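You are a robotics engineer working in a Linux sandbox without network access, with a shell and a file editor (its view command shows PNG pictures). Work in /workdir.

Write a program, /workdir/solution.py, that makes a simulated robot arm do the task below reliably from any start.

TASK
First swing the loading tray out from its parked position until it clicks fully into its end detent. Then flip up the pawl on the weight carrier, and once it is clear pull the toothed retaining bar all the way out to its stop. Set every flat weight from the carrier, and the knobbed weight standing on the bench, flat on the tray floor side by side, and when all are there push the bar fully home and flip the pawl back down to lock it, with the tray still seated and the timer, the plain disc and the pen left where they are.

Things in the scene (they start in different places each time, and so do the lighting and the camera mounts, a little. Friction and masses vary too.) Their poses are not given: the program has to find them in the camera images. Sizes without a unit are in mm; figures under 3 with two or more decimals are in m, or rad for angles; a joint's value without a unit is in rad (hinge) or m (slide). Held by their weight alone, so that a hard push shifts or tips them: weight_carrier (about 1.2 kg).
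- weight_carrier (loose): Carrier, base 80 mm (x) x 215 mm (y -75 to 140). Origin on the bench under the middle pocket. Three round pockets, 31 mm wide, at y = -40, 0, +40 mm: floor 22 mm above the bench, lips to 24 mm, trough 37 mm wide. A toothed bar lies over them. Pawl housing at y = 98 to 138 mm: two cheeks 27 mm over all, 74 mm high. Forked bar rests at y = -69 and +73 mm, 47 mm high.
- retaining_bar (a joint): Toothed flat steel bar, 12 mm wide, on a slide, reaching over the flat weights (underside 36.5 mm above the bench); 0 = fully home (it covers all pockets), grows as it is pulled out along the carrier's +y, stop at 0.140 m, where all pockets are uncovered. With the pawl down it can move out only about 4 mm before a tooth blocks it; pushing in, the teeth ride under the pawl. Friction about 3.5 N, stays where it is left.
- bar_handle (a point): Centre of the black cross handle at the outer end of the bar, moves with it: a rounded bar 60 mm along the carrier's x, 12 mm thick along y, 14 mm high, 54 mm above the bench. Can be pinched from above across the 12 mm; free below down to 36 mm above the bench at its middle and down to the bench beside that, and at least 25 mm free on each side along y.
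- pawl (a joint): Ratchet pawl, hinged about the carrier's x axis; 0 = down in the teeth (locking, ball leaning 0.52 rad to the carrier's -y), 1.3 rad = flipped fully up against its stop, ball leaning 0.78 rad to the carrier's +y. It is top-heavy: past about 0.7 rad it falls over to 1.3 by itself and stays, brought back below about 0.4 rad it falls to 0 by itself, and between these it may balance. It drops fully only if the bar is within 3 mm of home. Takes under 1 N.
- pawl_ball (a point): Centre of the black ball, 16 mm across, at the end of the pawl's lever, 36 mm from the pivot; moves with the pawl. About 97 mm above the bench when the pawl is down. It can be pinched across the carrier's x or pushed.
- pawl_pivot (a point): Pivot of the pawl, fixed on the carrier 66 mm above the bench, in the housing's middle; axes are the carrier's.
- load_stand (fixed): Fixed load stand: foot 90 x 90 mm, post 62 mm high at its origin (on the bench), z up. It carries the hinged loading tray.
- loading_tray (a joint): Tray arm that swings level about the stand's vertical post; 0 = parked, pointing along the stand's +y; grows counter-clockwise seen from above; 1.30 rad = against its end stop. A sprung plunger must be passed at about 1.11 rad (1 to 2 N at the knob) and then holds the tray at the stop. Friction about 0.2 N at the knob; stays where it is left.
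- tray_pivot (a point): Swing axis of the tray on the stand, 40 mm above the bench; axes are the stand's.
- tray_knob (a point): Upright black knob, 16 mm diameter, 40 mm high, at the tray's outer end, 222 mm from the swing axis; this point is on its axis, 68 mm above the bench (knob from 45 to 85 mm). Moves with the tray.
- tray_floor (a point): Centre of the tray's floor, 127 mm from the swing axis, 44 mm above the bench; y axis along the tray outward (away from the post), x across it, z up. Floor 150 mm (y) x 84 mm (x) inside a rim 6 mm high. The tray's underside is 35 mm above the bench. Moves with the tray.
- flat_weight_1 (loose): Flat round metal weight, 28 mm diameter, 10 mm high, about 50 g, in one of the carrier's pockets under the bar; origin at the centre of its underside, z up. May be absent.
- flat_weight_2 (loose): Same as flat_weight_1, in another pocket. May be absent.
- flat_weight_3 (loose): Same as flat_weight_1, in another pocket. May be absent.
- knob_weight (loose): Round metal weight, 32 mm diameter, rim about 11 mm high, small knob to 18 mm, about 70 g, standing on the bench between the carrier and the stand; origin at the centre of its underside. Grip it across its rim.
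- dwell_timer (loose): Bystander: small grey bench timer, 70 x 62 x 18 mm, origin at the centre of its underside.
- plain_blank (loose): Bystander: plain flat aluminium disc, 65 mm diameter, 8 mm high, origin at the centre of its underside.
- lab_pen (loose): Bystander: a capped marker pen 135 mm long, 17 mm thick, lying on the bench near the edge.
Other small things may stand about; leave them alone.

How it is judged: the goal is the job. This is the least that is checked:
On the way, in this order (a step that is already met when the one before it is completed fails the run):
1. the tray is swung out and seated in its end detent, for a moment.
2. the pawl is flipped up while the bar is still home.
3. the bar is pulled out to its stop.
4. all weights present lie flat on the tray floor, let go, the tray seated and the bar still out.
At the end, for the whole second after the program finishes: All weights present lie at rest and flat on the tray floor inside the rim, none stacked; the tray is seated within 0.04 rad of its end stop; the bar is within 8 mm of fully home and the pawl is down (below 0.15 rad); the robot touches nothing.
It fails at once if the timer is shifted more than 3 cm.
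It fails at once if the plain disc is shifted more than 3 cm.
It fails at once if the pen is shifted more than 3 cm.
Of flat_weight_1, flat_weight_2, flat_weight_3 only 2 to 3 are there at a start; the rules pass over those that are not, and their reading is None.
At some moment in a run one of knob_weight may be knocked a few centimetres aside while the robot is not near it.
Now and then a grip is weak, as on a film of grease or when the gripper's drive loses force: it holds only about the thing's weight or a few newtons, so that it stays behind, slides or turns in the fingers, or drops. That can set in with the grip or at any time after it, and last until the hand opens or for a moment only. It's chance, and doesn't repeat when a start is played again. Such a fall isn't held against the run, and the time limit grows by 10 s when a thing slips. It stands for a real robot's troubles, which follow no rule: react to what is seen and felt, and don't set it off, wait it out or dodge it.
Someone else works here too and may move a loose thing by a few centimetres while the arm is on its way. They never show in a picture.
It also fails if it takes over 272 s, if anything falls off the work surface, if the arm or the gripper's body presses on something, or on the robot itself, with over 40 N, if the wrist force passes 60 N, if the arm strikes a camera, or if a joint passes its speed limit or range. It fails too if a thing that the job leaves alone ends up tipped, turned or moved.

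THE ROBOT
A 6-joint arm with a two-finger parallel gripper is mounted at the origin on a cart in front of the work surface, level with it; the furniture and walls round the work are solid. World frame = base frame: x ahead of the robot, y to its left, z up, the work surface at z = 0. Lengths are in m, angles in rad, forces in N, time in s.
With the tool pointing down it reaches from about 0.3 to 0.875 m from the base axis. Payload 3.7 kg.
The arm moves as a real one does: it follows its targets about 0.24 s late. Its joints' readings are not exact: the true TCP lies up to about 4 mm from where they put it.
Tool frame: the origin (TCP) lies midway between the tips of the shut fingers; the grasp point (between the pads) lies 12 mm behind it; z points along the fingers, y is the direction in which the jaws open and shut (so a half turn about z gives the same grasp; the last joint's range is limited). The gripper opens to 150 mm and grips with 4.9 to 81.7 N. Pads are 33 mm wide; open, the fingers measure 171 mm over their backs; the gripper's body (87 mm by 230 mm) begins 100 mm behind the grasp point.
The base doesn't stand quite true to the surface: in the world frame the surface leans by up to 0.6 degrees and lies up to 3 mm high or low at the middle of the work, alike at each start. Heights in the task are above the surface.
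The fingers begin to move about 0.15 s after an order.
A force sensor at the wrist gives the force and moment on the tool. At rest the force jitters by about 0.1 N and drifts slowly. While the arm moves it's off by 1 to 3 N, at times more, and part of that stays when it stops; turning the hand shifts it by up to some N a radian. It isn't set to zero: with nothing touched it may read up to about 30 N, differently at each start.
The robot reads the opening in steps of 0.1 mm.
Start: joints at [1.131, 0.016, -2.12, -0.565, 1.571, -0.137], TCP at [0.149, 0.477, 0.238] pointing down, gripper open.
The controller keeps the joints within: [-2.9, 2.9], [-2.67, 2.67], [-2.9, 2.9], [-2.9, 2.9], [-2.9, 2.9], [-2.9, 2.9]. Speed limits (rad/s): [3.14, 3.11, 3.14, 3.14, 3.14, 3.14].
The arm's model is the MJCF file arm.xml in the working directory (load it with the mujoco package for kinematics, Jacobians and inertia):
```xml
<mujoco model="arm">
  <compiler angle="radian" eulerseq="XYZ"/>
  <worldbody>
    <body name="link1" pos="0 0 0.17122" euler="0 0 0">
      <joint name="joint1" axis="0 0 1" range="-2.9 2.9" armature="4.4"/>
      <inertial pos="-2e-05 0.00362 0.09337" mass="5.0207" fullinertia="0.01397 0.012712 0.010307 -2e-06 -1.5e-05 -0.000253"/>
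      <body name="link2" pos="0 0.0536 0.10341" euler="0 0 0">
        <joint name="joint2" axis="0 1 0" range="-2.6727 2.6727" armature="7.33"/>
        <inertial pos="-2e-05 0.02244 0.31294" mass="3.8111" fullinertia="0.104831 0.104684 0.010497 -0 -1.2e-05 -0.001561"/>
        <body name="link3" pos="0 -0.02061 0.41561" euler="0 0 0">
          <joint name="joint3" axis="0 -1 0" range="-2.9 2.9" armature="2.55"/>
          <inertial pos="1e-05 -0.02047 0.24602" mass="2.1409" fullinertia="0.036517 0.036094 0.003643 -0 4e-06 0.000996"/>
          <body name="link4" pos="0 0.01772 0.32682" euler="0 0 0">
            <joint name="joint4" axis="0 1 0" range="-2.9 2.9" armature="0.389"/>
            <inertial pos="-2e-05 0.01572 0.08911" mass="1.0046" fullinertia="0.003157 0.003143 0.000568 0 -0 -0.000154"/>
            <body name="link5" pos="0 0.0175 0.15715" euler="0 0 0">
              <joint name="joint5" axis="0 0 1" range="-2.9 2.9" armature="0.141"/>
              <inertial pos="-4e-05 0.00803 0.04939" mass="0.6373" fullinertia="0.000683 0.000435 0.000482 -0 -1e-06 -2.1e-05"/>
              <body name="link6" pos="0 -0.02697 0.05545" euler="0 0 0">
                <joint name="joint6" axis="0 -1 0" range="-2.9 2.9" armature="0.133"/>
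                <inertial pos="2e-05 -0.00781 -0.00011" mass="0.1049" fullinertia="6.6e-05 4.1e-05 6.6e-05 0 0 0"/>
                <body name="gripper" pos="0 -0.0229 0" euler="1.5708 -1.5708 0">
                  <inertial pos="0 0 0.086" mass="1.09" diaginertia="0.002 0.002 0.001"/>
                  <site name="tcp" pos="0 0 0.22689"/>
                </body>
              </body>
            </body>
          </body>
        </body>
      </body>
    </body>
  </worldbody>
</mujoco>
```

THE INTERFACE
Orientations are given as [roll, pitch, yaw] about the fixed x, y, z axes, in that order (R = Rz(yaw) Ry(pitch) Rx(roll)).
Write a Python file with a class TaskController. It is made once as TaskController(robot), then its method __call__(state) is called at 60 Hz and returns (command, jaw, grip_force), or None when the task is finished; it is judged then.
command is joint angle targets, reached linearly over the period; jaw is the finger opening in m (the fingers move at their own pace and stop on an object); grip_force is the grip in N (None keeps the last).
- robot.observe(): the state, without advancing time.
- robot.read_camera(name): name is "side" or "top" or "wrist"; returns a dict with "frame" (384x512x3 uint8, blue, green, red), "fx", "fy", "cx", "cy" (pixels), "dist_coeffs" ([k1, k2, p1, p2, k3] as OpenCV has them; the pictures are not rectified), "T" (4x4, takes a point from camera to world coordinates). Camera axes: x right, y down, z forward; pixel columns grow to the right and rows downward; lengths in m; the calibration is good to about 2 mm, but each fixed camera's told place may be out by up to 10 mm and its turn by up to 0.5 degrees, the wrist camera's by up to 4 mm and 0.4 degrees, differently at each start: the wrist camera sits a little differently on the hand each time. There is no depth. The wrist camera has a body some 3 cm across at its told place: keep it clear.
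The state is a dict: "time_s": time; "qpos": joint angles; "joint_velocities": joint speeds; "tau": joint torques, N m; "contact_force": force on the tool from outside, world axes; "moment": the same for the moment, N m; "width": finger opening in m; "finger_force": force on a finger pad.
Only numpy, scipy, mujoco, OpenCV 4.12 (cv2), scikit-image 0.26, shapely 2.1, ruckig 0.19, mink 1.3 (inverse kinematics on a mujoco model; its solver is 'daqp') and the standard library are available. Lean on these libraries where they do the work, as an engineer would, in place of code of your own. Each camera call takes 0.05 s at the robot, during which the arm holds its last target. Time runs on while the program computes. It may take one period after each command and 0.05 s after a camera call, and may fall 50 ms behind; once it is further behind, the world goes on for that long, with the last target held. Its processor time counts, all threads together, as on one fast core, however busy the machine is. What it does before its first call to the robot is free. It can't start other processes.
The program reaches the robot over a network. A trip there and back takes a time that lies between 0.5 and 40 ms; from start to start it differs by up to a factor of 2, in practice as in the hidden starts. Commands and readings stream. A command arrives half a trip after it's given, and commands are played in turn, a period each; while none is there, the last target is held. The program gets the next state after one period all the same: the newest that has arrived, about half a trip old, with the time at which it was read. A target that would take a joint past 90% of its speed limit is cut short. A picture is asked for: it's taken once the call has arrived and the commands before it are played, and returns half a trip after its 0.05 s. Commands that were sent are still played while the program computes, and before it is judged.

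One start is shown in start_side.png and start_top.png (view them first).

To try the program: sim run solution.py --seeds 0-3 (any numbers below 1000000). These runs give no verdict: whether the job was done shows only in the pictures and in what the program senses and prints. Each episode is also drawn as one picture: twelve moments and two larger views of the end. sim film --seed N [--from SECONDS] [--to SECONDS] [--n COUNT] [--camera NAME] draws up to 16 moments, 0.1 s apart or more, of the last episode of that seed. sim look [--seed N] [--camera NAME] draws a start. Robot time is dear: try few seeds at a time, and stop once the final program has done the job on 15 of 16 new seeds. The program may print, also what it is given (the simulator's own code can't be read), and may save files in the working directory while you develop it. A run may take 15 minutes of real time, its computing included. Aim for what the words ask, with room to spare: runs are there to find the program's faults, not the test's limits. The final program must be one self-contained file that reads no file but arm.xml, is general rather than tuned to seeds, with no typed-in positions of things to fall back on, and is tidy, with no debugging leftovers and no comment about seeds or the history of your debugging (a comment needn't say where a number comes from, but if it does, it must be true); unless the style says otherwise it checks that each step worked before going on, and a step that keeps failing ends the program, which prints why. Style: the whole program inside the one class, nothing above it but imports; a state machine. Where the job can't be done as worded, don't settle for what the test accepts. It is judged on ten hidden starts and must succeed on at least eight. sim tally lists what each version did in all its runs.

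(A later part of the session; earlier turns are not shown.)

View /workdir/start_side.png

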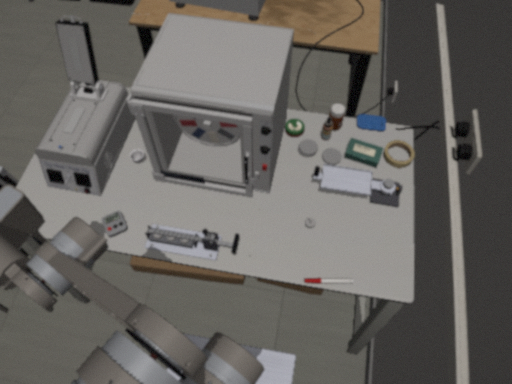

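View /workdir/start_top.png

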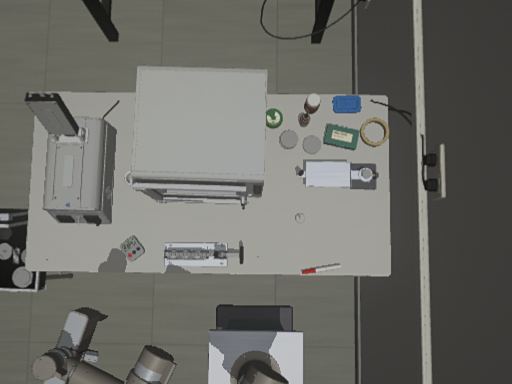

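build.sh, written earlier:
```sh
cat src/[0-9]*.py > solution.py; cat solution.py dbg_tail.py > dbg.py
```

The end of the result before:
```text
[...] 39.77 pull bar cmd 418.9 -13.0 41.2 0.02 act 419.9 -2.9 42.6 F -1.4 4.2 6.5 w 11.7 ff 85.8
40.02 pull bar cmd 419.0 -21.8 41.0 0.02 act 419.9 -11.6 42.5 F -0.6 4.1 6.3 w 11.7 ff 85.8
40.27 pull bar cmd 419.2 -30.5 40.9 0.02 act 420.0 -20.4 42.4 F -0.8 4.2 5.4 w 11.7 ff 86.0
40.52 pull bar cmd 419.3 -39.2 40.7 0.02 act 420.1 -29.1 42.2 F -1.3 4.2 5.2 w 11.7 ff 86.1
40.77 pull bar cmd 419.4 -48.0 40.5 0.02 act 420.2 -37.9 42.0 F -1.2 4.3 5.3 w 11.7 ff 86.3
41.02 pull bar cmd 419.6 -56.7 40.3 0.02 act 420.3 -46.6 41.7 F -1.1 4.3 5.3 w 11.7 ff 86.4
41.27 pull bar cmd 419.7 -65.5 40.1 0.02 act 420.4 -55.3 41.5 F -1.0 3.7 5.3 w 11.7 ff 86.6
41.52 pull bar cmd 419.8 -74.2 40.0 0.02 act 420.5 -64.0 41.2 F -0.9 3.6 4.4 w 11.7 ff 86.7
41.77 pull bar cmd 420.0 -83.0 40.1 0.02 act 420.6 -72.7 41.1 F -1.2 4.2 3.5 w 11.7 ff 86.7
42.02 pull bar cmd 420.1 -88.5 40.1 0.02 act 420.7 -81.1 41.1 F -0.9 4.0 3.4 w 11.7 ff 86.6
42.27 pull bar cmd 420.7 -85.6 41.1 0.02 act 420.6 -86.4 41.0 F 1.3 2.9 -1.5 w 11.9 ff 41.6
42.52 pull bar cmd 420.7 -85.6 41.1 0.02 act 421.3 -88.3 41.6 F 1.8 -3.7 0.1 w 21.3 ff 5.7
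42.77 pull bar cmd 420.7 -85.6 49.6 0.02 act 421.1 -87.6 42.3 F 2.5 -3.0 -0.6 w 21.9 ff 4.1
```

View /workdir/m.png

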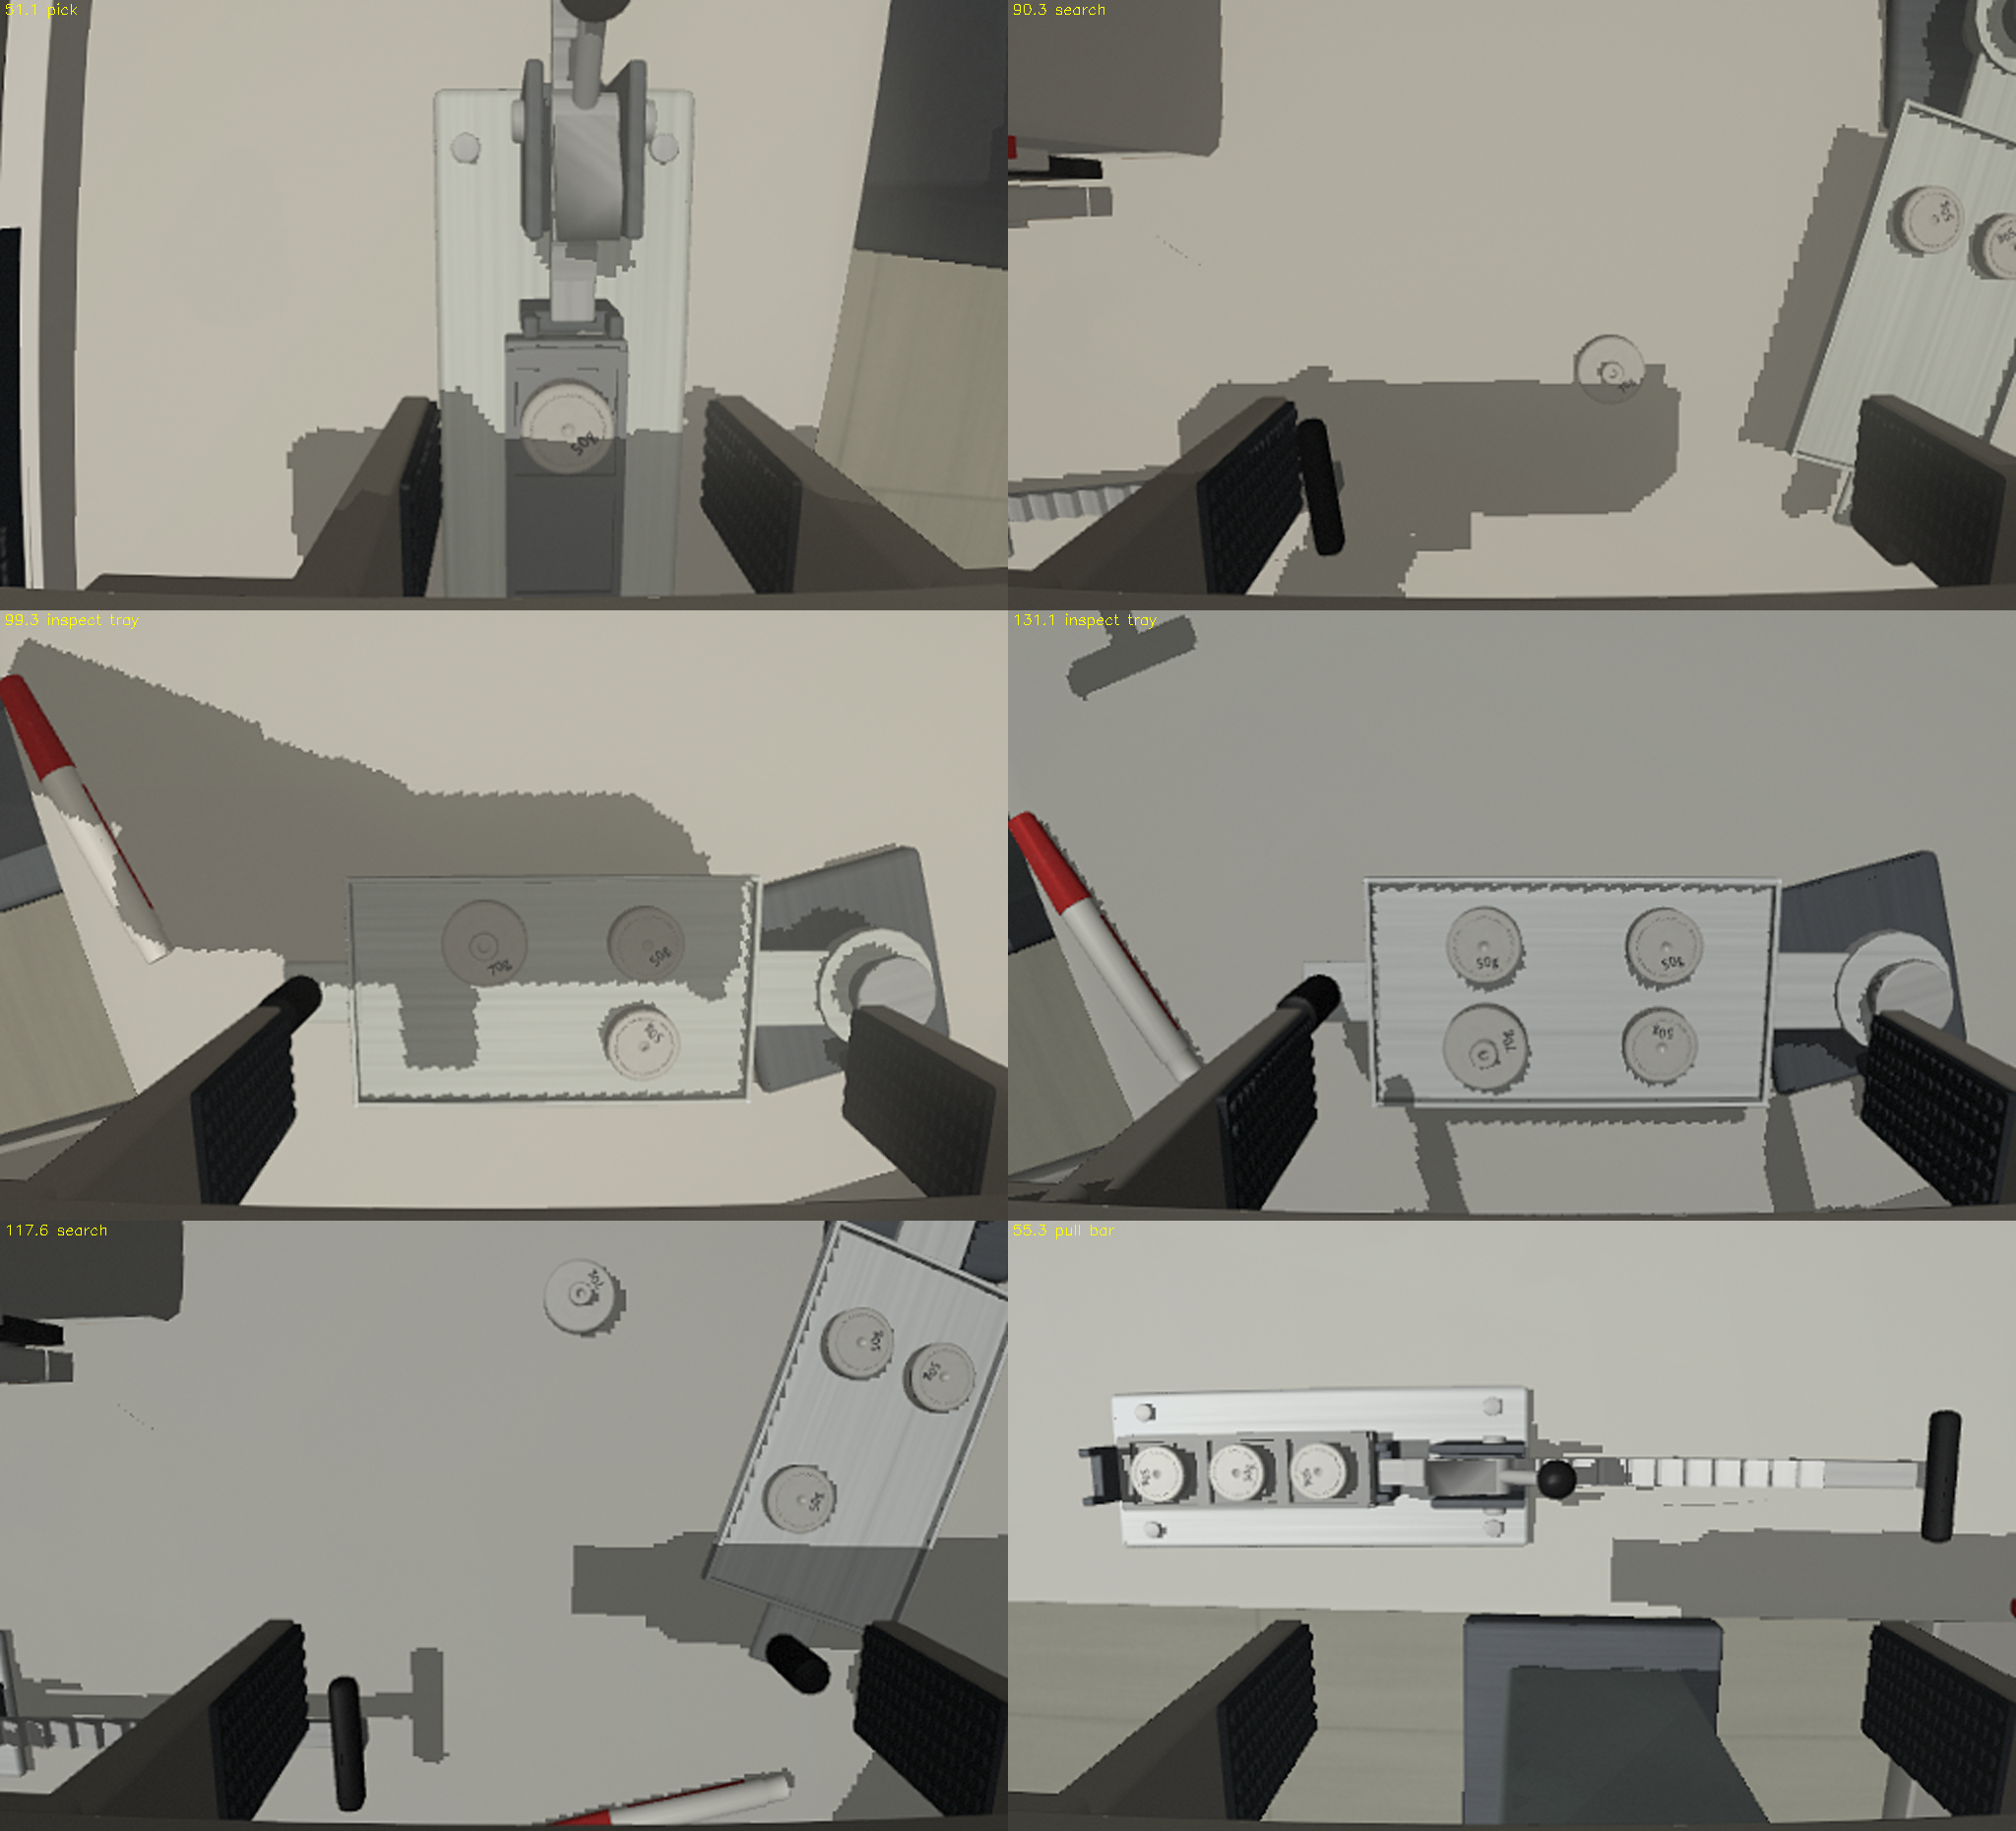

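```bash
cd /workdir; python3 - <<'E'
from ed import *
rep("0.150, 30.0, 70.0\n    BEAR_DOWN, MAX_SINK = 10.0, 0.003           # force on the bar's handle; travel allowed for it\n",
    "0.150, 15.0, 70.0\n    BEAR_DOWN = (10.0, 7.5)                     # force on the handle, bar home and bar out\n    MAX_SINK = 0.003                            # how far the hand may sink to keep that force up\n")
rep('''        self.landmark = self.carrier[:2].copy()
        return "find stand"
''','''        self.landmark = self.carrier[:2].copy()
        return "touch bench"

    def _touch_bench(self):
        """Ties the camera's heights to the arm's by touching the free bench beyond the handle."""
        self._attempt(2, "the bench is not felt")
        spot = np.r_[self._to_world(self.carrier, [0.025, self.HANDLE_Y + 0.04, 0]), self._lengthwise_yaw()]
        self.jaw = 0.0
        yield from self._travel(self._above(spot))
        error = yield from self._touch(spot, 0.011, 0.008)
        if error is None:
            return "touch bench"
        self._correct_heights(error)
        return "find stand"
''')
rep('''"calibrate": self._calibrate, "find stand": self._find_stand,
            "seat tray": self._seat_tray, "raise pawl": self._raise_pawl, "pull bar": self._pull_bar,''','''"calibrate": self._calibrate, "touch bench": self._touch_bench,
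            "find stand": self._find_stand, "seat tray": self._seat_tray,
            "raise pawl": self._raise_pawl, "pull bar": self._pull_bar,''')
rep("self.height_checked = False             # whether the camera's heights are tied to a touch","self.pockets_felt = False               # whether the pockets' height has been checked by touch")
between("    def _touch_top(","    def _count_pockets",'''    def _touch(self, spot, above, below):
        """Feels with the shut fingers for a surface near a hand pose; returns how much higher it is, or None."""
        yield from self._set_jaw(0.0)
        yield from self._descend(spot + [0, 0, above, 0])
        touched = yield from self._feel(self._creep(self.hand, spot - [0, 0, below, 0], 0.006), 1.5)
        error = self.hand[2] - spot[2]
        yield from self._move(self.hand + [0, 0, 0.005, 0], pace=self.SLOW)
        return error if touched else None

    def _correct_heights(self, error):
        self.mount[2] -= error
        self.carrier[2] += error
        self.stand[2] += error

''')
between("    def _pick(self)","    def _inspect_tray",'''    def _approach(self):
        """Looks at the weight once more from close by and, where its height is in doubt, touches its top."""
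        self._attempt(12, "not all weights are on the tray")
        weight = self.weight
        self.jaw = 0.07
        hover = self._plan_grasp(weight) + [0, 0, 0.035, 0]
        if "pocket" not in weight:
            hover[2] = max(hover[2], self._tallest_near(hover, 0.06) + 0.012)
        yield from self._travel(self._above(hover))
        yield from self._move(hover, pace=self.CARRY)
        view = yield from self._look()
        found = self._distinct([match for kind in (["flat"] if "pocket" in weight else self._missing_kinds())
                                for match in self._find_weights(view, kind, weight["pose"][:3], 0.012)])
        if not found:
            return self._missed()
        weight.update(found[0])
        if weight.get("uneven") or ("pocket" in weight and not self.pockets_felt):
            top = np.r_[weight["pose"][:3] + [0, 0, self.TOP[weight["kind"]]], hover[3]]
            self.jaw = 0.0
            yield from self._move([*top[:2], *hover[2:]])
            error = yield from self._touch(top, *((0.022, 0.016) if weight.get("uneven") else (0.006, 0.006)))
            if error is None:
                return self._missed()
            if weight.get("uneven"):
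                ray = self._camera(view)[:3, 3] - top[:3]
                weight["pose"][:3] += error * ray / ray[2]
            else:
                weight["pose"][2] += error
                self._correct_heights(error)
                self.pockets_felt = True
        return "grip"

    def _grip_weight(self):
        """Grips the weight across its rim, as low as its surroundings allow, and lifts it a little."""
        weight = self.weight
        grasp, gap = self._plan_grasp(weight, self.hand[3]), self._opening(weight)
        on_level_floor = "pocket" not in weight and not weight["uneven"]
        yield from self._set_jaw(gap, wait=self.jaw < gap)
        yield from self._move([*grasp[:2], *self.hand[2:]])
        yield from self._descend(grasp + [0, 0, 0.016 if weight.get("uneven") else 0.011, 0])
        if on_level_floor:
            path = self._creep(self.hand, grasp - [0, 0, 0.005, 0], 0.007)
        else:
            path = self._creep(self.hand, grasp + [0, 0, 0.003, 0], 0.010)
        if (yield from self._feel(path, 2.0)):
            if on_level_floor and self.hand[2] < grasp[2] + 0.005:
                weight["pose"][2] = self.hand[2]
            yield from self._move(self.hand + [0, 0, 0.0012, 0], pace=self.SLOW)
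        yield from self._settle(0.0005)
        weight["lift"] = self.hand[2] - weight["pose"][2]
        if weight["lift"] < 0.008:
            yield from self._set_jaw(0.0)
            if 0.023 < self.sensed["width"] < 0.034:
                yield from self._move(self.hand + [0, 0, 0.012, 0], pace=self.SLOW)
                yield from self._settle(0.002)
                if self._holding():
                    return "carry"
            elif self._holding():
                yield from self._set_jaw(gap)
        print("The weight did not come with the hand.")
        self.spurned.append((weight["pose"][:2], grasp[3]))
        return self._missed()

    def _carry(self):
        """Carries the weight to above a free spot of the tray, noting the place if it is lost on the way."""
        weight = self.weight
        weight["rest"] = self._free_spot(self.RADIUS[weight["kind"]]) + [0, 0, weight["lift"], 0]
        for _ in self._travel(self._above(weight["rest"]), self.CARRY):
            if self._holding():
                weight["pose"][:2] = self._actual()[:2]
            yield
        if self._holding():
            return "place"
        print("The weight slipped out of the hand.")
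        self.lost_at = weight["pose"][:3]
        return "inspect tray"

    def _place(self):
        """Lowers the weight until the floor is felt, and lets go. One that has turned in the fingers hangs lower."""
        rest, diameter = self.weight["rest"], 2 * self.RADIUS[self.weight["kind"]]
        turned = self.sensed["width"] < diameter - 0.004
        yield from self._descend(rest + [0, 0, 0.03 if turned else 0.011, 0])
        close = rest + [0, 0, 0.002, 0]
        if self._holding():
            yield from self._feel([*self._creep(self.hand, close, 0.012),
                                   *self._creep(close, rest - [0, 0, 0.010, 0], 0.005)], 1.5)
        if self._holding():
            for self.jaw in np.linspace(self.sensed["width"], diameter + 0.007, 20):
                yield
            yield from self._set_jaw(self.jaw)
        else:
            print("The weight slipped out of the hand over the tray.")
        self.in_pockets = [other for other in self.in_pockets if other is not self.weight]
        return "inspect tray"

''')
rep('''"pick": self._pick, "place": self._place, "inspect tray": self._inspect_tray,
            "push bar"''','''"approach": self._approach, "grip": self._grip_weight, "carry": self._carry, "place": self._place,
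            "inspect tray": self._inspect_tray, "push bar"''')
s=open('src/1_machine.py').read().replace('return "pick"','return "approach"');open('src/1_machine.py','w').write(s)
rep('''        if not self._holding():
            yield from self._set_jaw(min(''','''        carrying = self.resume in ("carry", "place")
        if not carrying:
            yield from self._set_jaw(min(''')
rep('''return "inspect tray" if self.resume == "place" and not self.weight else self.resume''','''if self.resume in ("approach", "grip"):
            self.spurned.append((self.weight["pose"][:2], self.hand[3]))
            return self._missed()
        return "carry" if carrying else self.resume''')
rep('''return bool(self.weight) and abs(self.sensed["width"] - 2 * self.RADIUS[self.weight["kind"]]) < 0.0045''','''return self.jaw == 0 and self.sensed["width"] > 0.005''')
rep('''    HEIGHT = {"flat": 0.010, "knobbed": 0.011}\n''','''    HEIGHT = {"flat": 0.010, "knobbed": 0.011}  # of the rim\n    TOP = {"flat": 0.010, "knobbed": 0.018}\n''')
between("    def _loose_weights","    def _gap(",'''    def _missed(self):
        """The weight in work was not picked up; returns the state that finds out where it is now."""
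        self.lost_at = self.weight["pose"][:3]
        return "inspect tray" if self.lost_at[2] > self.stand[2] + 0.038 else "choose"

    def _missing_kinds(self):
        count = collections.Counter(weight["kind"] for weight in self.on_tray)
        return [kind for kind, due in (("flat", self.total - 1), ("knobbed", 1)) if count[kind] < due]

    def _loose_weights(self, view, around):
        """Weights in a picture that lie on the bench or on the carrier, clearest first."""
        found, bench = [], self._bench_level(around)
        shadow = self._outline(self._floor_pose(), -0.044, 0.044, -0.077, 0.077)
        eye = self._camera(view)[:3, 3]
        for kind in self._missing_kinds():
            for weight in self._find_weights(view, kind, np.r_[around[:2], bench], 0.16):
                place = weight["pose"][:3]
                at_tray_level = place + (eye - place) * self.FLOOR_Z / (eye - place)[2]
                if self._tallest_near(place, 0.001) < bench and not shadow.contains(shapely.Point(at_tray_level[:2])):
                    found.append(dict(weight, uneven=self._tallest_near(place, 0.013) > bench))
        if "flat" in self._missing_kinds():
            for level in (self.BASE_TOP, 0.024):
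                for weight in self._find_weights(view, "flat", self._to_world(self.carrier, [0, 0.03, level]), 0.12):
                    x, y, _ = self._to_local(self.carrier, weight["pose"][:3])
                    if abs(x) < 0.045 and -0.08 < y < 0.145 and (abs(x) > 0.022) == (level == self.BASE_TOP):
                        found.append(dict(weight, uneven=True))
        return [weight for weight in self._distinct(found) if weight["score"] > 0.5]

''')
between("    def _grasp_yaw(","    def _free_spot",'''    def _opening(self, weight):
        return 2 * self.RADIUS[weight["kind"]] + (0.010 if weight.get("uneven") else 0.014)

    def _plan_grasp(self, weight, yaw=None):
        """The hand's pose, fingertips level with the weight's underside, that leaves the fingers the most
        room and keeps the hand out of the space behind the carrier. The yaw is free unless given."""
        point = weight["pose"][:3]
        if "pocket" in weight:
            return np.r_[point, self._lengthwise_yaw() - np.pi / 2]
        in_way = shapely.union_all([outline for outline, top in self._obstacles() if top > point[2] + 0.004]
                                   + self._tray_load())
        behind = shapely.box(*(self.landmark + [0.115, -0.31]), *(self.landmark + [0.6, 0.6]))
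        tried = [old for spot, old in self.spurned if np.linalg.norm(spot - point[:2]) < 0.01]

        def merit(hand):
            pose = np.r_[hand[:3], 0, 0, hand[3]]
            body = self._outline(pose, -0.026, 0.026, -0.116, 0.116) | self._outline(pose, -0.065, 0.085, -0.02, 0.04)
            fingers = self._finger_outlines(hand, hand[3], self._opening(weight))
            return (min(fingers.distance(in_way), 0.006) / 0.002 - (fingers & in_way).area / 1e-5
                    - (body & behind).area / 1e-4 - sum(np.cos(hand[3] - old) ** 8 for old in tried)
                    - np.linalg.norm(hand[:3] - point) / 0.008 - 0.3 * abs(hand[3] - 0.4))

        return max((np.r_[point + shift * np.array([np.cos(turn), np.sin(turn), 0]), turn]
                    for turn in (np.arange(-1.6, 1.61, 0.1) if yaw is None else [yaw])
                    for shift in (0, -0.004, 0.004, -0.008, 0.008)), key=merit)

''')
rep('''        weight["lift"] = self.hand[2] - weight["pose"][2]
        if weight["lift"] < 0.008:''','''        weight["offset"] = Rotation.from_euler("z", -grasp[3]).apply(self.hand[:3] - weight["pose"][:3])
        if weight["offset"][2] < 0.008:''')
rep('''self._free_spot(self.RADIUS[weight["kind"]]) + [0, 0, weight["lift"], 0]''','''self._free_spot(weight)''')
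between("    def _free_spot",None,'''    def _free_spot(self, weight):
        """The hand's pose for setting the held weight on the tray, with room round it and round the fingers."""
        floor, yaw, radius = self._floor_pose(), self._placing_yaw(), self.RADIUS[weight["kind"]]
        offset = Rotation.from_euler("z", yaw).apply(weight["offset"])
        taken = shapely.union_all([self._outline(floor, -0.042, 0.042, -0.075, 0.075).exterior] + self._tray_load())

        def room(spot):
            return min(shapely.Point(spot[:2]).distance(taken) - radius,
                       self._finger_outlines(spot + offset, yaw, 2 * radius + 0.008).distance(taken))

        quarters = np.array([(x, y, 0) for y in (-0.033, 0.033) for x in (0.019, -0.019)])
        grid = [(x, y, 0) for x in np.linspace(-0.024, 0.024, 13) for y in np.linspace(-0.044, 0.044, 23)]
        spots = self._to_world(floor, [*quarters, *sorted(grid, key=lambda spot: np.abs(quarters - spot).sum(1).min())])
        roomy = next((spot for spot in spots if room(spot) > 0.003), None)
        return np.r_[(max(spots, key=room) if roomy is None else roomy) + offset, yaw]

''')
rep('''        """Leads the ball along its arc between the fingers, to where it falls on by itself."""''','''        """Leads the ball between the fingers to where it falls on by itself. The hand's arc is steeper
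        than the ball's, so that the pad's friction helps the pawl round instead of jamming it."""''')
rep('''            tips = self._ball_centre(pawl) + [0, ahead, -0.007]''','''            tips = self._ball_centre(pawl) + [0, ahead, 0.018 * (np.cos(pawl - 0.52) - 1) - 0.005]''')
rep("self._ramp(start, goal, 0.9, 4.0)","self._ramp(start, goal, 0.7, 2.0)")
rep("tips = [0, self.HANDLE_Y + bar, self.HANDLE_Z - 0.0075]","tips = [0.005, self.HANDLE_Y + bar, self.HANDLE_Z - 0.008]")
rep("            sunk = np.clip(sunk + 2e-4 * (self.BEAR_DOWN - forces[-1][2]) * self.PERIOD, -self.MAX_SINK, self.MAX_SINK)","            wanted = np.interp(self._bar_under(hand), (0, self.BAR_OUT), self.BEAR_DOWN)\n            sunk = np.clip(sunk + 2e-4 * (wanted - forces[-1][2]) * self.PERIOD, -self.MAX_SINK, self.MAX_SINK)")
between("            self.carrier[self.BAR] = np.clip(","        self.grip = self.GRIP\n","            self.carrier[self.BAR] = self._bar_under(self.hand)\n")
rep("    def _drag(",'''    def _bar_under(self, hand):
        return np.clip(self._to_local(self.carrier, hand[:3])[1] - self.HANDLE_Y, 0, self.BAR_OUT)

    def _drag(''')
E
sh build.sh; cat > show.sh <<'E'
for f in $(ls -tr d/*.txt|tail -$1); do echo $f; grep -E "feel|_carrier_shape" $f | sed 's/fit _carrier_shape//' | awk '/feel/{print;next}{print $1,$3,$4,$5,$8,$9,$10,$NF}' | cut -c1-110; done
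E
time sim run dbg.py --seeds 3-6; sh show.sh 4
```

```text
seed 3: ran (137.91 s, 10.27 s of it while the program computed)
  peaks (forces smoothed over 0.04 s; joint_speed as a share of its limit): {'wrist_N': 13.45, 'joint_speed': 0.68}; upsets: ['knob_weight was moved 25 mm at 9.5 s', 'knob_weight knocked at 37.8 s']
  printed:
    log 59275
    Finished: 3 weights on the tray, bar home, pawl down.
    carrier [ 0.411   0.2269 -3.0796  0.001  -0.0082] from [0.4092 0.2341] stand [ 0.6481 -0.357  -0.0288  1.2952] {'the pockets are not empty': 2, 'not all weights are on the tray': 3}
seed 4: ran (157.98 s, 11.66 s of it while the program computed)
  peaks (forces smoothed over 0.04 s; joint_speed as a share of its limit): {'wrist_N': 15.55, 'joint_speed': 0.66}
  printed:
    log 42379
    Finished: 4 weights on the tray, bar home, pawl down.
    carrier [ 0.4399  0.245  -3.1371  0.0013 -0.0093] from [0.4392 0.2478] stand [ 0.6711 -0.359  -0.0247  1.2941] {'the pockets are not empty': 3, 'not all weights are on the tray': 4}
seed 5: ran (173.76 s, 11.54 s of it while the program computed)
  peaks (forces smoothed over 0.04 s; joint_speed as a share of its limit): {'wrist_N': 15.32, 'joint_speed': 0.66}; upsets: ['knob_weight knocked at 26.6 s']
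  printed:
    log 00447
    Giving up in state 'push bar': the bar is not home after 4 tries.
    carrier [ 0.438   0.2575 -3.1329  0.0057  1.3343] from [0.4345 0.2626] stand [ 0.6461 -0.3587 -0.0528  1.3021] {'the pockets are not empty': 3, 'not all weights are on the tray': 4, 'the bar is not home': 5}
seed 6: ran (158.45 s, 11.72 s of it while the program computed)
  peaks (forces smoothed over 0.04 s; joint_speed as a share of its limit): {'wrist_N': 14.33, 'joint_speed': 0.68}; upsets: ['knob_weight knocked at 8.3 s']
  printed:
    log 60719
    Finished: 5 weights on the tray, bar home, pawl down.
    carrier [ 0.4252  0.2334 -3.0968  0.0006 -0.0063] from [0.4249 0.2394] stand [ 0.6884 -0.3498  0.0022  1.2947] {'the pockets are not empty': 3, 'not all weights are on the tray': 4}
seed 3 drawn, picture: /workdir/pics/film_11_3.png
seed 4 drawn, picture: /workdir/pics/film_11_4.png
seed 5 drawn, picture: /workdir/pics/film_11_5.png
seed 6 drawn, picture: /workdir/pics/film_11_6.png
4 run
d/59275.txt
3.6 0.4088 0.2344 -0.003 -3.0636 0. 0.0029] 0.88
6.3 0.4093 0.2341 -0.0029 -3.0663 0. -0.0104] 0.90
8.3 0.4092 0.2343 -0.003 -3.0661 0.0015 0.0062] 0.89
8.3 0.4092 0.2341 -0.003 -3.0677 0.0015 0.0036] 0.88
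8.3 0.4092 0.2341 -0.003 -3.0692 0.0015 0.0058] 0.88
  13.4   feel True left 10.8 mm [0.401  0.0024 0.001  0.0724] F [-5.8  0.8 12.4] w 0.5
  25.5   feel True left 13.8 mm [ 0.4364 -0.2917  0.0678 -0.2989] F [0.6 5.6 3.2] w 20.1
31.7 0.409 0.2339 -0.0005 -3.0696 0.0008 -0.0113] 0.89
38.6 0.409 0.2339 -0.0007 -3.0696 0.0009 1.3372] 0.89
38.9 0.409 0.2339 -0.0008 -3.0703 0.001 1.3403] 0.88
52.5 0.4098 0.2295 -0.0013 -3.0724 0.1425 1.284 0.92
54.7 0.4107 0.23 -0.0012 -3.0736 0.1425 1.3356] 0.92
  59.4   feel True left 6.8 mm [ 0.4129  0.1915  0.0316 -1.5028] F [-1.7 -0.4  4.8] w 0.5
  62.1   feel False left 0.0 mm [ 0.4128  0.1915  0.0246 -1.5028] F [-0.   0.2 -0. ] w 42.0
  70.9   feel True left 6.2 mm [ 0.5644 -0.3114  0.0499  1.265 ] F [-0.2  1.1  2.2] w 26.8
77.7 0.4112 0.2304 -0.0003 -3.0742 0.1425 1.3356] 0.86
  82.0   feel False left 0.0 mm [ 0.408   0.2712  0.0247 -1.5034] F [ 0.1 -0.  -0.3] w 42.0
  90.8   feel True left 7.1 mm [ 0.5528 -0.3473  0.0509  1.264 ] F [0.1 0.5 1.9] w 26.7
 102.1   feel True left 2.7 mm [ 0.4601 -0.1517  0.0021  0.4   ] F [-5.9  3.6 11.2] w 45.9
 109.7   feel True left 6.3 mm [ 0.5012 -0.2909  0.0482  1.2651] F [-0.5  0.6  1.6] w 30.5
115.9 0.4097 0.2296 -0.0008 -3.0726 0.1426 1.285 0.89
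128.6 0.411 0.227 -0.0002 -3.08 0.0013 1.3517] 0.88
129.3 0.4109 0.2269 -0.0001 -3.0796 0.0011 1.342 0.89
136.4 0.411 0.2269 0. -3.0796 0.001 -0.0082] 0.89
d/60719.txt
3.6 0.4257 0.2391 -0.0007 -3.0881 0. -0.0008] 0.93
6.3 0.4237 0.2393 -0.0008 -3.0895 0. -0.0178] 0.93
8.3 0.4246 0.2384 -0.0008 -3.0893 0.0009 -0.0037] 0.91
8.3 0.4249 0.2394 -0.0008 -3.0906 0.0009 0.0023] 0.91
8.3 0.4249 0.2394 -0.0009 -3.0914 0.0008 0.0051] 0.92
  13.9   feel True left 8.0 mm [0.4115 0.008  0.0009 0.0502] F [-7.5  1.  14.6] w 0.5
  25.9   feel True left 14.6 mm [ 0.4751 -0.2907  0.0666 -0.2707] F [0.6 5.6 3. ] w 20.1
32.1 0.4246 0.2392 -0.001 -3.0923 0.0003 -0.0109] 0.90
39.0 0.4246 0.2392 -0.0013 -3.0913 0.0004 1.3227] 0.92
39.4 0.4246 0.2392 -0.0013 -3.0919 0.0005 1.3251] 0.90
52.9 0.4244 0.2348 -0.0018 -3.0913 0.1412 1.2808] 0.90
55.1 0.4254 0.2356 -0.0014 -3.0923 0.1412 1.3299] 0.95
  59.8   feel True left 6.9 mm [ 0.4268  0.1965  0.0315 -1.5215] F [-1.5 -0.5  4.9] w 0.5
  62.5   feel False left 0.0 mm [ 0.4268  0.1965  0.0245 -1.5215] F [-0.   0.2  0. ] w 42.0
  71.2   feel True left 7.3 mm [ 0.6034 -0.3067  0.0498  1.2927] F [-0.   1.7  2. ] w 26.8
77.9 0.4258 0.2357 -0.0001 -3.0915 0.1412 1.3299] 0.94
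  82.2   feel False left 0.0 mm [ 0.4259  0.2365  0.0249 -1.5207] F [ 0.1  0.1 -0.2] w 42.0
  90.8   feel True left 8.1 mm [ 0.5929 -0.343   0.0507  1.2935] F [-0.   1.4  2. ] w 26.7
97.6 0.4263 0.2357 0. -3.0911 0.1412 1.3299] 0.95
 101.9   feel False left 0.0 mm [ 0.4245  0.2765  0.025  -1.5203] F [-0. -0. -0.] w 42.0
 110.2   feel True left 8.3 mm [ 0.5397 -0.2883  0.0508  1.2951] F [-0.3  1.6  2.3] w 26.7
 122.4   feel True left 2.9 mm [ 0.519  -0.1073  0.0016  1.6001] F [-4.3  1.9  9.1] w 46.1
 130.1   feel True left 7.5 mm [ 0.5293 -0.3248  0.0483  1.2962] F [-0.4  0.2  1.8] w 29.6
136.2 0.4244 0.2348 -0.0006 -3.0907 0.1409 1.2757] 0.91
149.2 0.4252 0.2334 -0.0005 -3.0968 0.0006 1.3297] 0.90
149.9 0.4252 0.2334 -0.0007 -3.0967 0.0006 1.3326] 0.92
156.9 0.4252 0.2334 -0.0006 -3.0968 0.0006 -0.0063] 0.91
d/42379.txt
3.5 0.4393 0.2492 -0.007 -3.1203 0. 0.0056] 0.92
6.3 0.4392 0.2469 -0.0071 -3.1226 0. -0.014 0.93
8.2 0.4399 0.2479 -0.0071 -3.1234 0.0011 -0.0029] 0.94
8.2 0.4391 0.2479 -0.007 -3.1267 0.001 0.0033] 0.92
8.2 0.4392 0.2478 -0.007 -3.1291 0.001 0.0058] 0.93
  12.7   feel True left 14.5 mm [0.4171 0.017  0.0008 0.0125] F [-8.   0.8 14.4] w 0.5
  24.9   feel True left 14.1 mm [ 0.4593 -0.2943  0.0674 -0.2952] F [0.8 6.3 3. ] w 20.1
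31.2 0.4389 0.2476 -0.0009 -3.1296 0.0005 -0.0121] 0.94
38.0 0.4389 0.2476 -0.001 -3.129 0.0005 1.3184] 0.95
38.4 0.4389 0.2477 -0.0011 -3.1293 0.0006 1.3236] 0.94
51.9 0.4394 0.2429 -0.0015 -3.1312 0.1416 1.277 0.98
54.1 0.4403 0.2435 -0.0013 -3.1325 0.1416 1.3267] 0.95
  58.9   feel True left 6.7 mm [ 0.4404  0.2045  0.0314 -1.5617] F [-1.5 -0.3  4.2] w 0.5
  61.5   feel False left 0.0 mm [ 0.4403  0.2045  0.0244 -1.5617] F [-0.  -0.2 -0.2] w 42.0
  70.3   feel True left 6.7 mm [ 0.5875 -0.3135  0.0499  1.2663] F [-1.2 -0.7  1.8] w 26.8
77.1 0.4406 0.2436 -0. -3.1314 0.1416 1.3267] 0.97
  81.4   feel False left 0.0 mm [ 0.4403  0.2443  0.025  -1.5607] F [ 0.   0.1 -0.1] w 42.0
  90.6   feel True left 5.2 mm [ 0.5758 -0.3494  0.0485  1.2669] F [-1.4 -0.3  3. ] w 26.9
97.5 0.4409 0.2437 0.0001 -3.1309 0.1416 1.3267] 0.98
 101.8   feel False left 0.0 mm [ 0.4404  0.2843  0.0251 -1.5601] F [-0.2  0.1  0. ] w 42.0
 110.2   feel True left 7.8 mm [ 0.5241 -0.2934  0.051   1.268 ] F [-1.2 -0.4  2.5] w 26.7
 121.4   feel True left 2.9 mm [ 0.5441 -0.1726  0.002   0.4001] F [-5.5  3.1  9.3] w 45.9
 129.0   feel True left 7.0 mm [ 0.5127 -0.3296  0.0484  1.2691] F [-0.3 -0.3  1.7] w 30.2
135.3 0.4394 0.2428 -0.0004 -3.1312 0.1413 1.2753] 0.93
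148.7 0.44 0.245 -0.0005 -3.1373 0.0012 1.3219] 0.90
149.4 0.4399 0.245 -0.0005 -3.1368 0.0013 1.3243] 0.90
156.4 0.4399 0.245 -0.0006 -3.1371 0.0013 -0.0093] 0.90
d/00447.txt
3.5 0.4366 0.2657 -0.0061 -3.1041 0. 0.0091] 0.94
6.3 0.4342 0.2589 -0.0062 -3.1048 0. -0.0178] 0.90
8.2 0.4379 0.2612 -0.006 -3.1056 0.0013 -0.0065] 0.91
8.2 0.4346 0.2626 -0.0061 -3.1058 0.0012 0.0071] 0.91
8.2 0.4345 0.2626 -0.0061 -3.1059 0.0012 0.0121] 0.91
  13.0   feel True left 12.9 mm [0.4178 0.0314 0.0007 0.0357] F [-7.6  0.5 13.8] w 0.5
  25.5   feel True left 12.6 mm [ 0.4358 -0.2895  0.0675 -0.3177] F [0.5 5.3 2.6] w 20.1
31.8 0.4343 0.2625 -0.0015 -3.106 0.0008 -0.0007] 0.95
38.6 0.4343 0.2625 -0.0015 -3.1059 0.0008 1.3392] 0.93
38.9 0.4343 0.2625 -0.0015 -3.1063 0.0008 1.3404] 0.95
52.5 0.4356 0.257 -0.002 -3.1103 0.1418 1.2907] 0.93
54.6 0.4363 0.2574 -0.0019 -3.1111 0.1418 1.3326] 0.97
  59.3   feel True left 7.2 mm [ 0.437   0.2187  0.0313 -1.5404] F [-0.9 -0.8  4. ] w 0.5
  62.0   feel False left 0.0 mm [ 0.437   0.2187  0.0243 -1.5403] F [ 0.1 -0.2 -0.1] w 42.0
  70.9   feel True left 6.2 mm [ 0.5636 -0.3115  0.0499  1.2451] F [-0.8  0.8  2.1] w 26.8
77.7 0.4365 0.2577 -0.0002 -3.1106 0.1418 1.3326] 0.93
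  81.9   feel False left 0.0 mm [ 0.4363  0.2586  0.0248 -1.5398] F [-0.   0.1 -0.2] w 42.0
  90.7   feel True left 7.1 mm [ 0.5511 -0.3471  0.0509  1.2451] F [-0.8  1.   2. ] w 26.7
97.6 0.4368 0.2577 -0.0002 -3.1104 0.1418 1.3326] 0.89
 101.8   feel False left 0.0 mm [ 0.435   0.2985  0.0248 -1.5396] F [-0.1  0.1 -0. ] w 42.0
 110.4   feel True left 7.2 mm [ 0.5005 -0.29    0.0509  1.247 ] F [-0.9  1.3  2. ] w 26.7
 121.7   feel True left 2.6 mm [ 0.6216 -0.1931  0.002   0.4001] F [-7.5  3.9 11.2] w 45.9
 129.5   feel True left 6.5 mm [ 0.4884 -0.326   0.0485  1.2488] F [-1.   0.4  2.2] w 30.6
135.7 0.4356 0.257 -0.0008 -3.1108 0.1417 1.2902] 0.93
149.1 0.4366 0.2604 -0.0006 -3.1183 0.0026 1.3427] 0.92
156.7 0.437 0.2595 -0.0005 -3.1233 0.0038 1.3443] 0.93
164.4 0.4375 0.2584 -0.0004 -3.1279 0.0047 1.3371] 0.93
172.2 0.438 0.2575 -0.0003 -3.1329 0.0057 1.3343] 0.91

real	2m33.531s
user	0m0.022s
sys	0m0.005s
```

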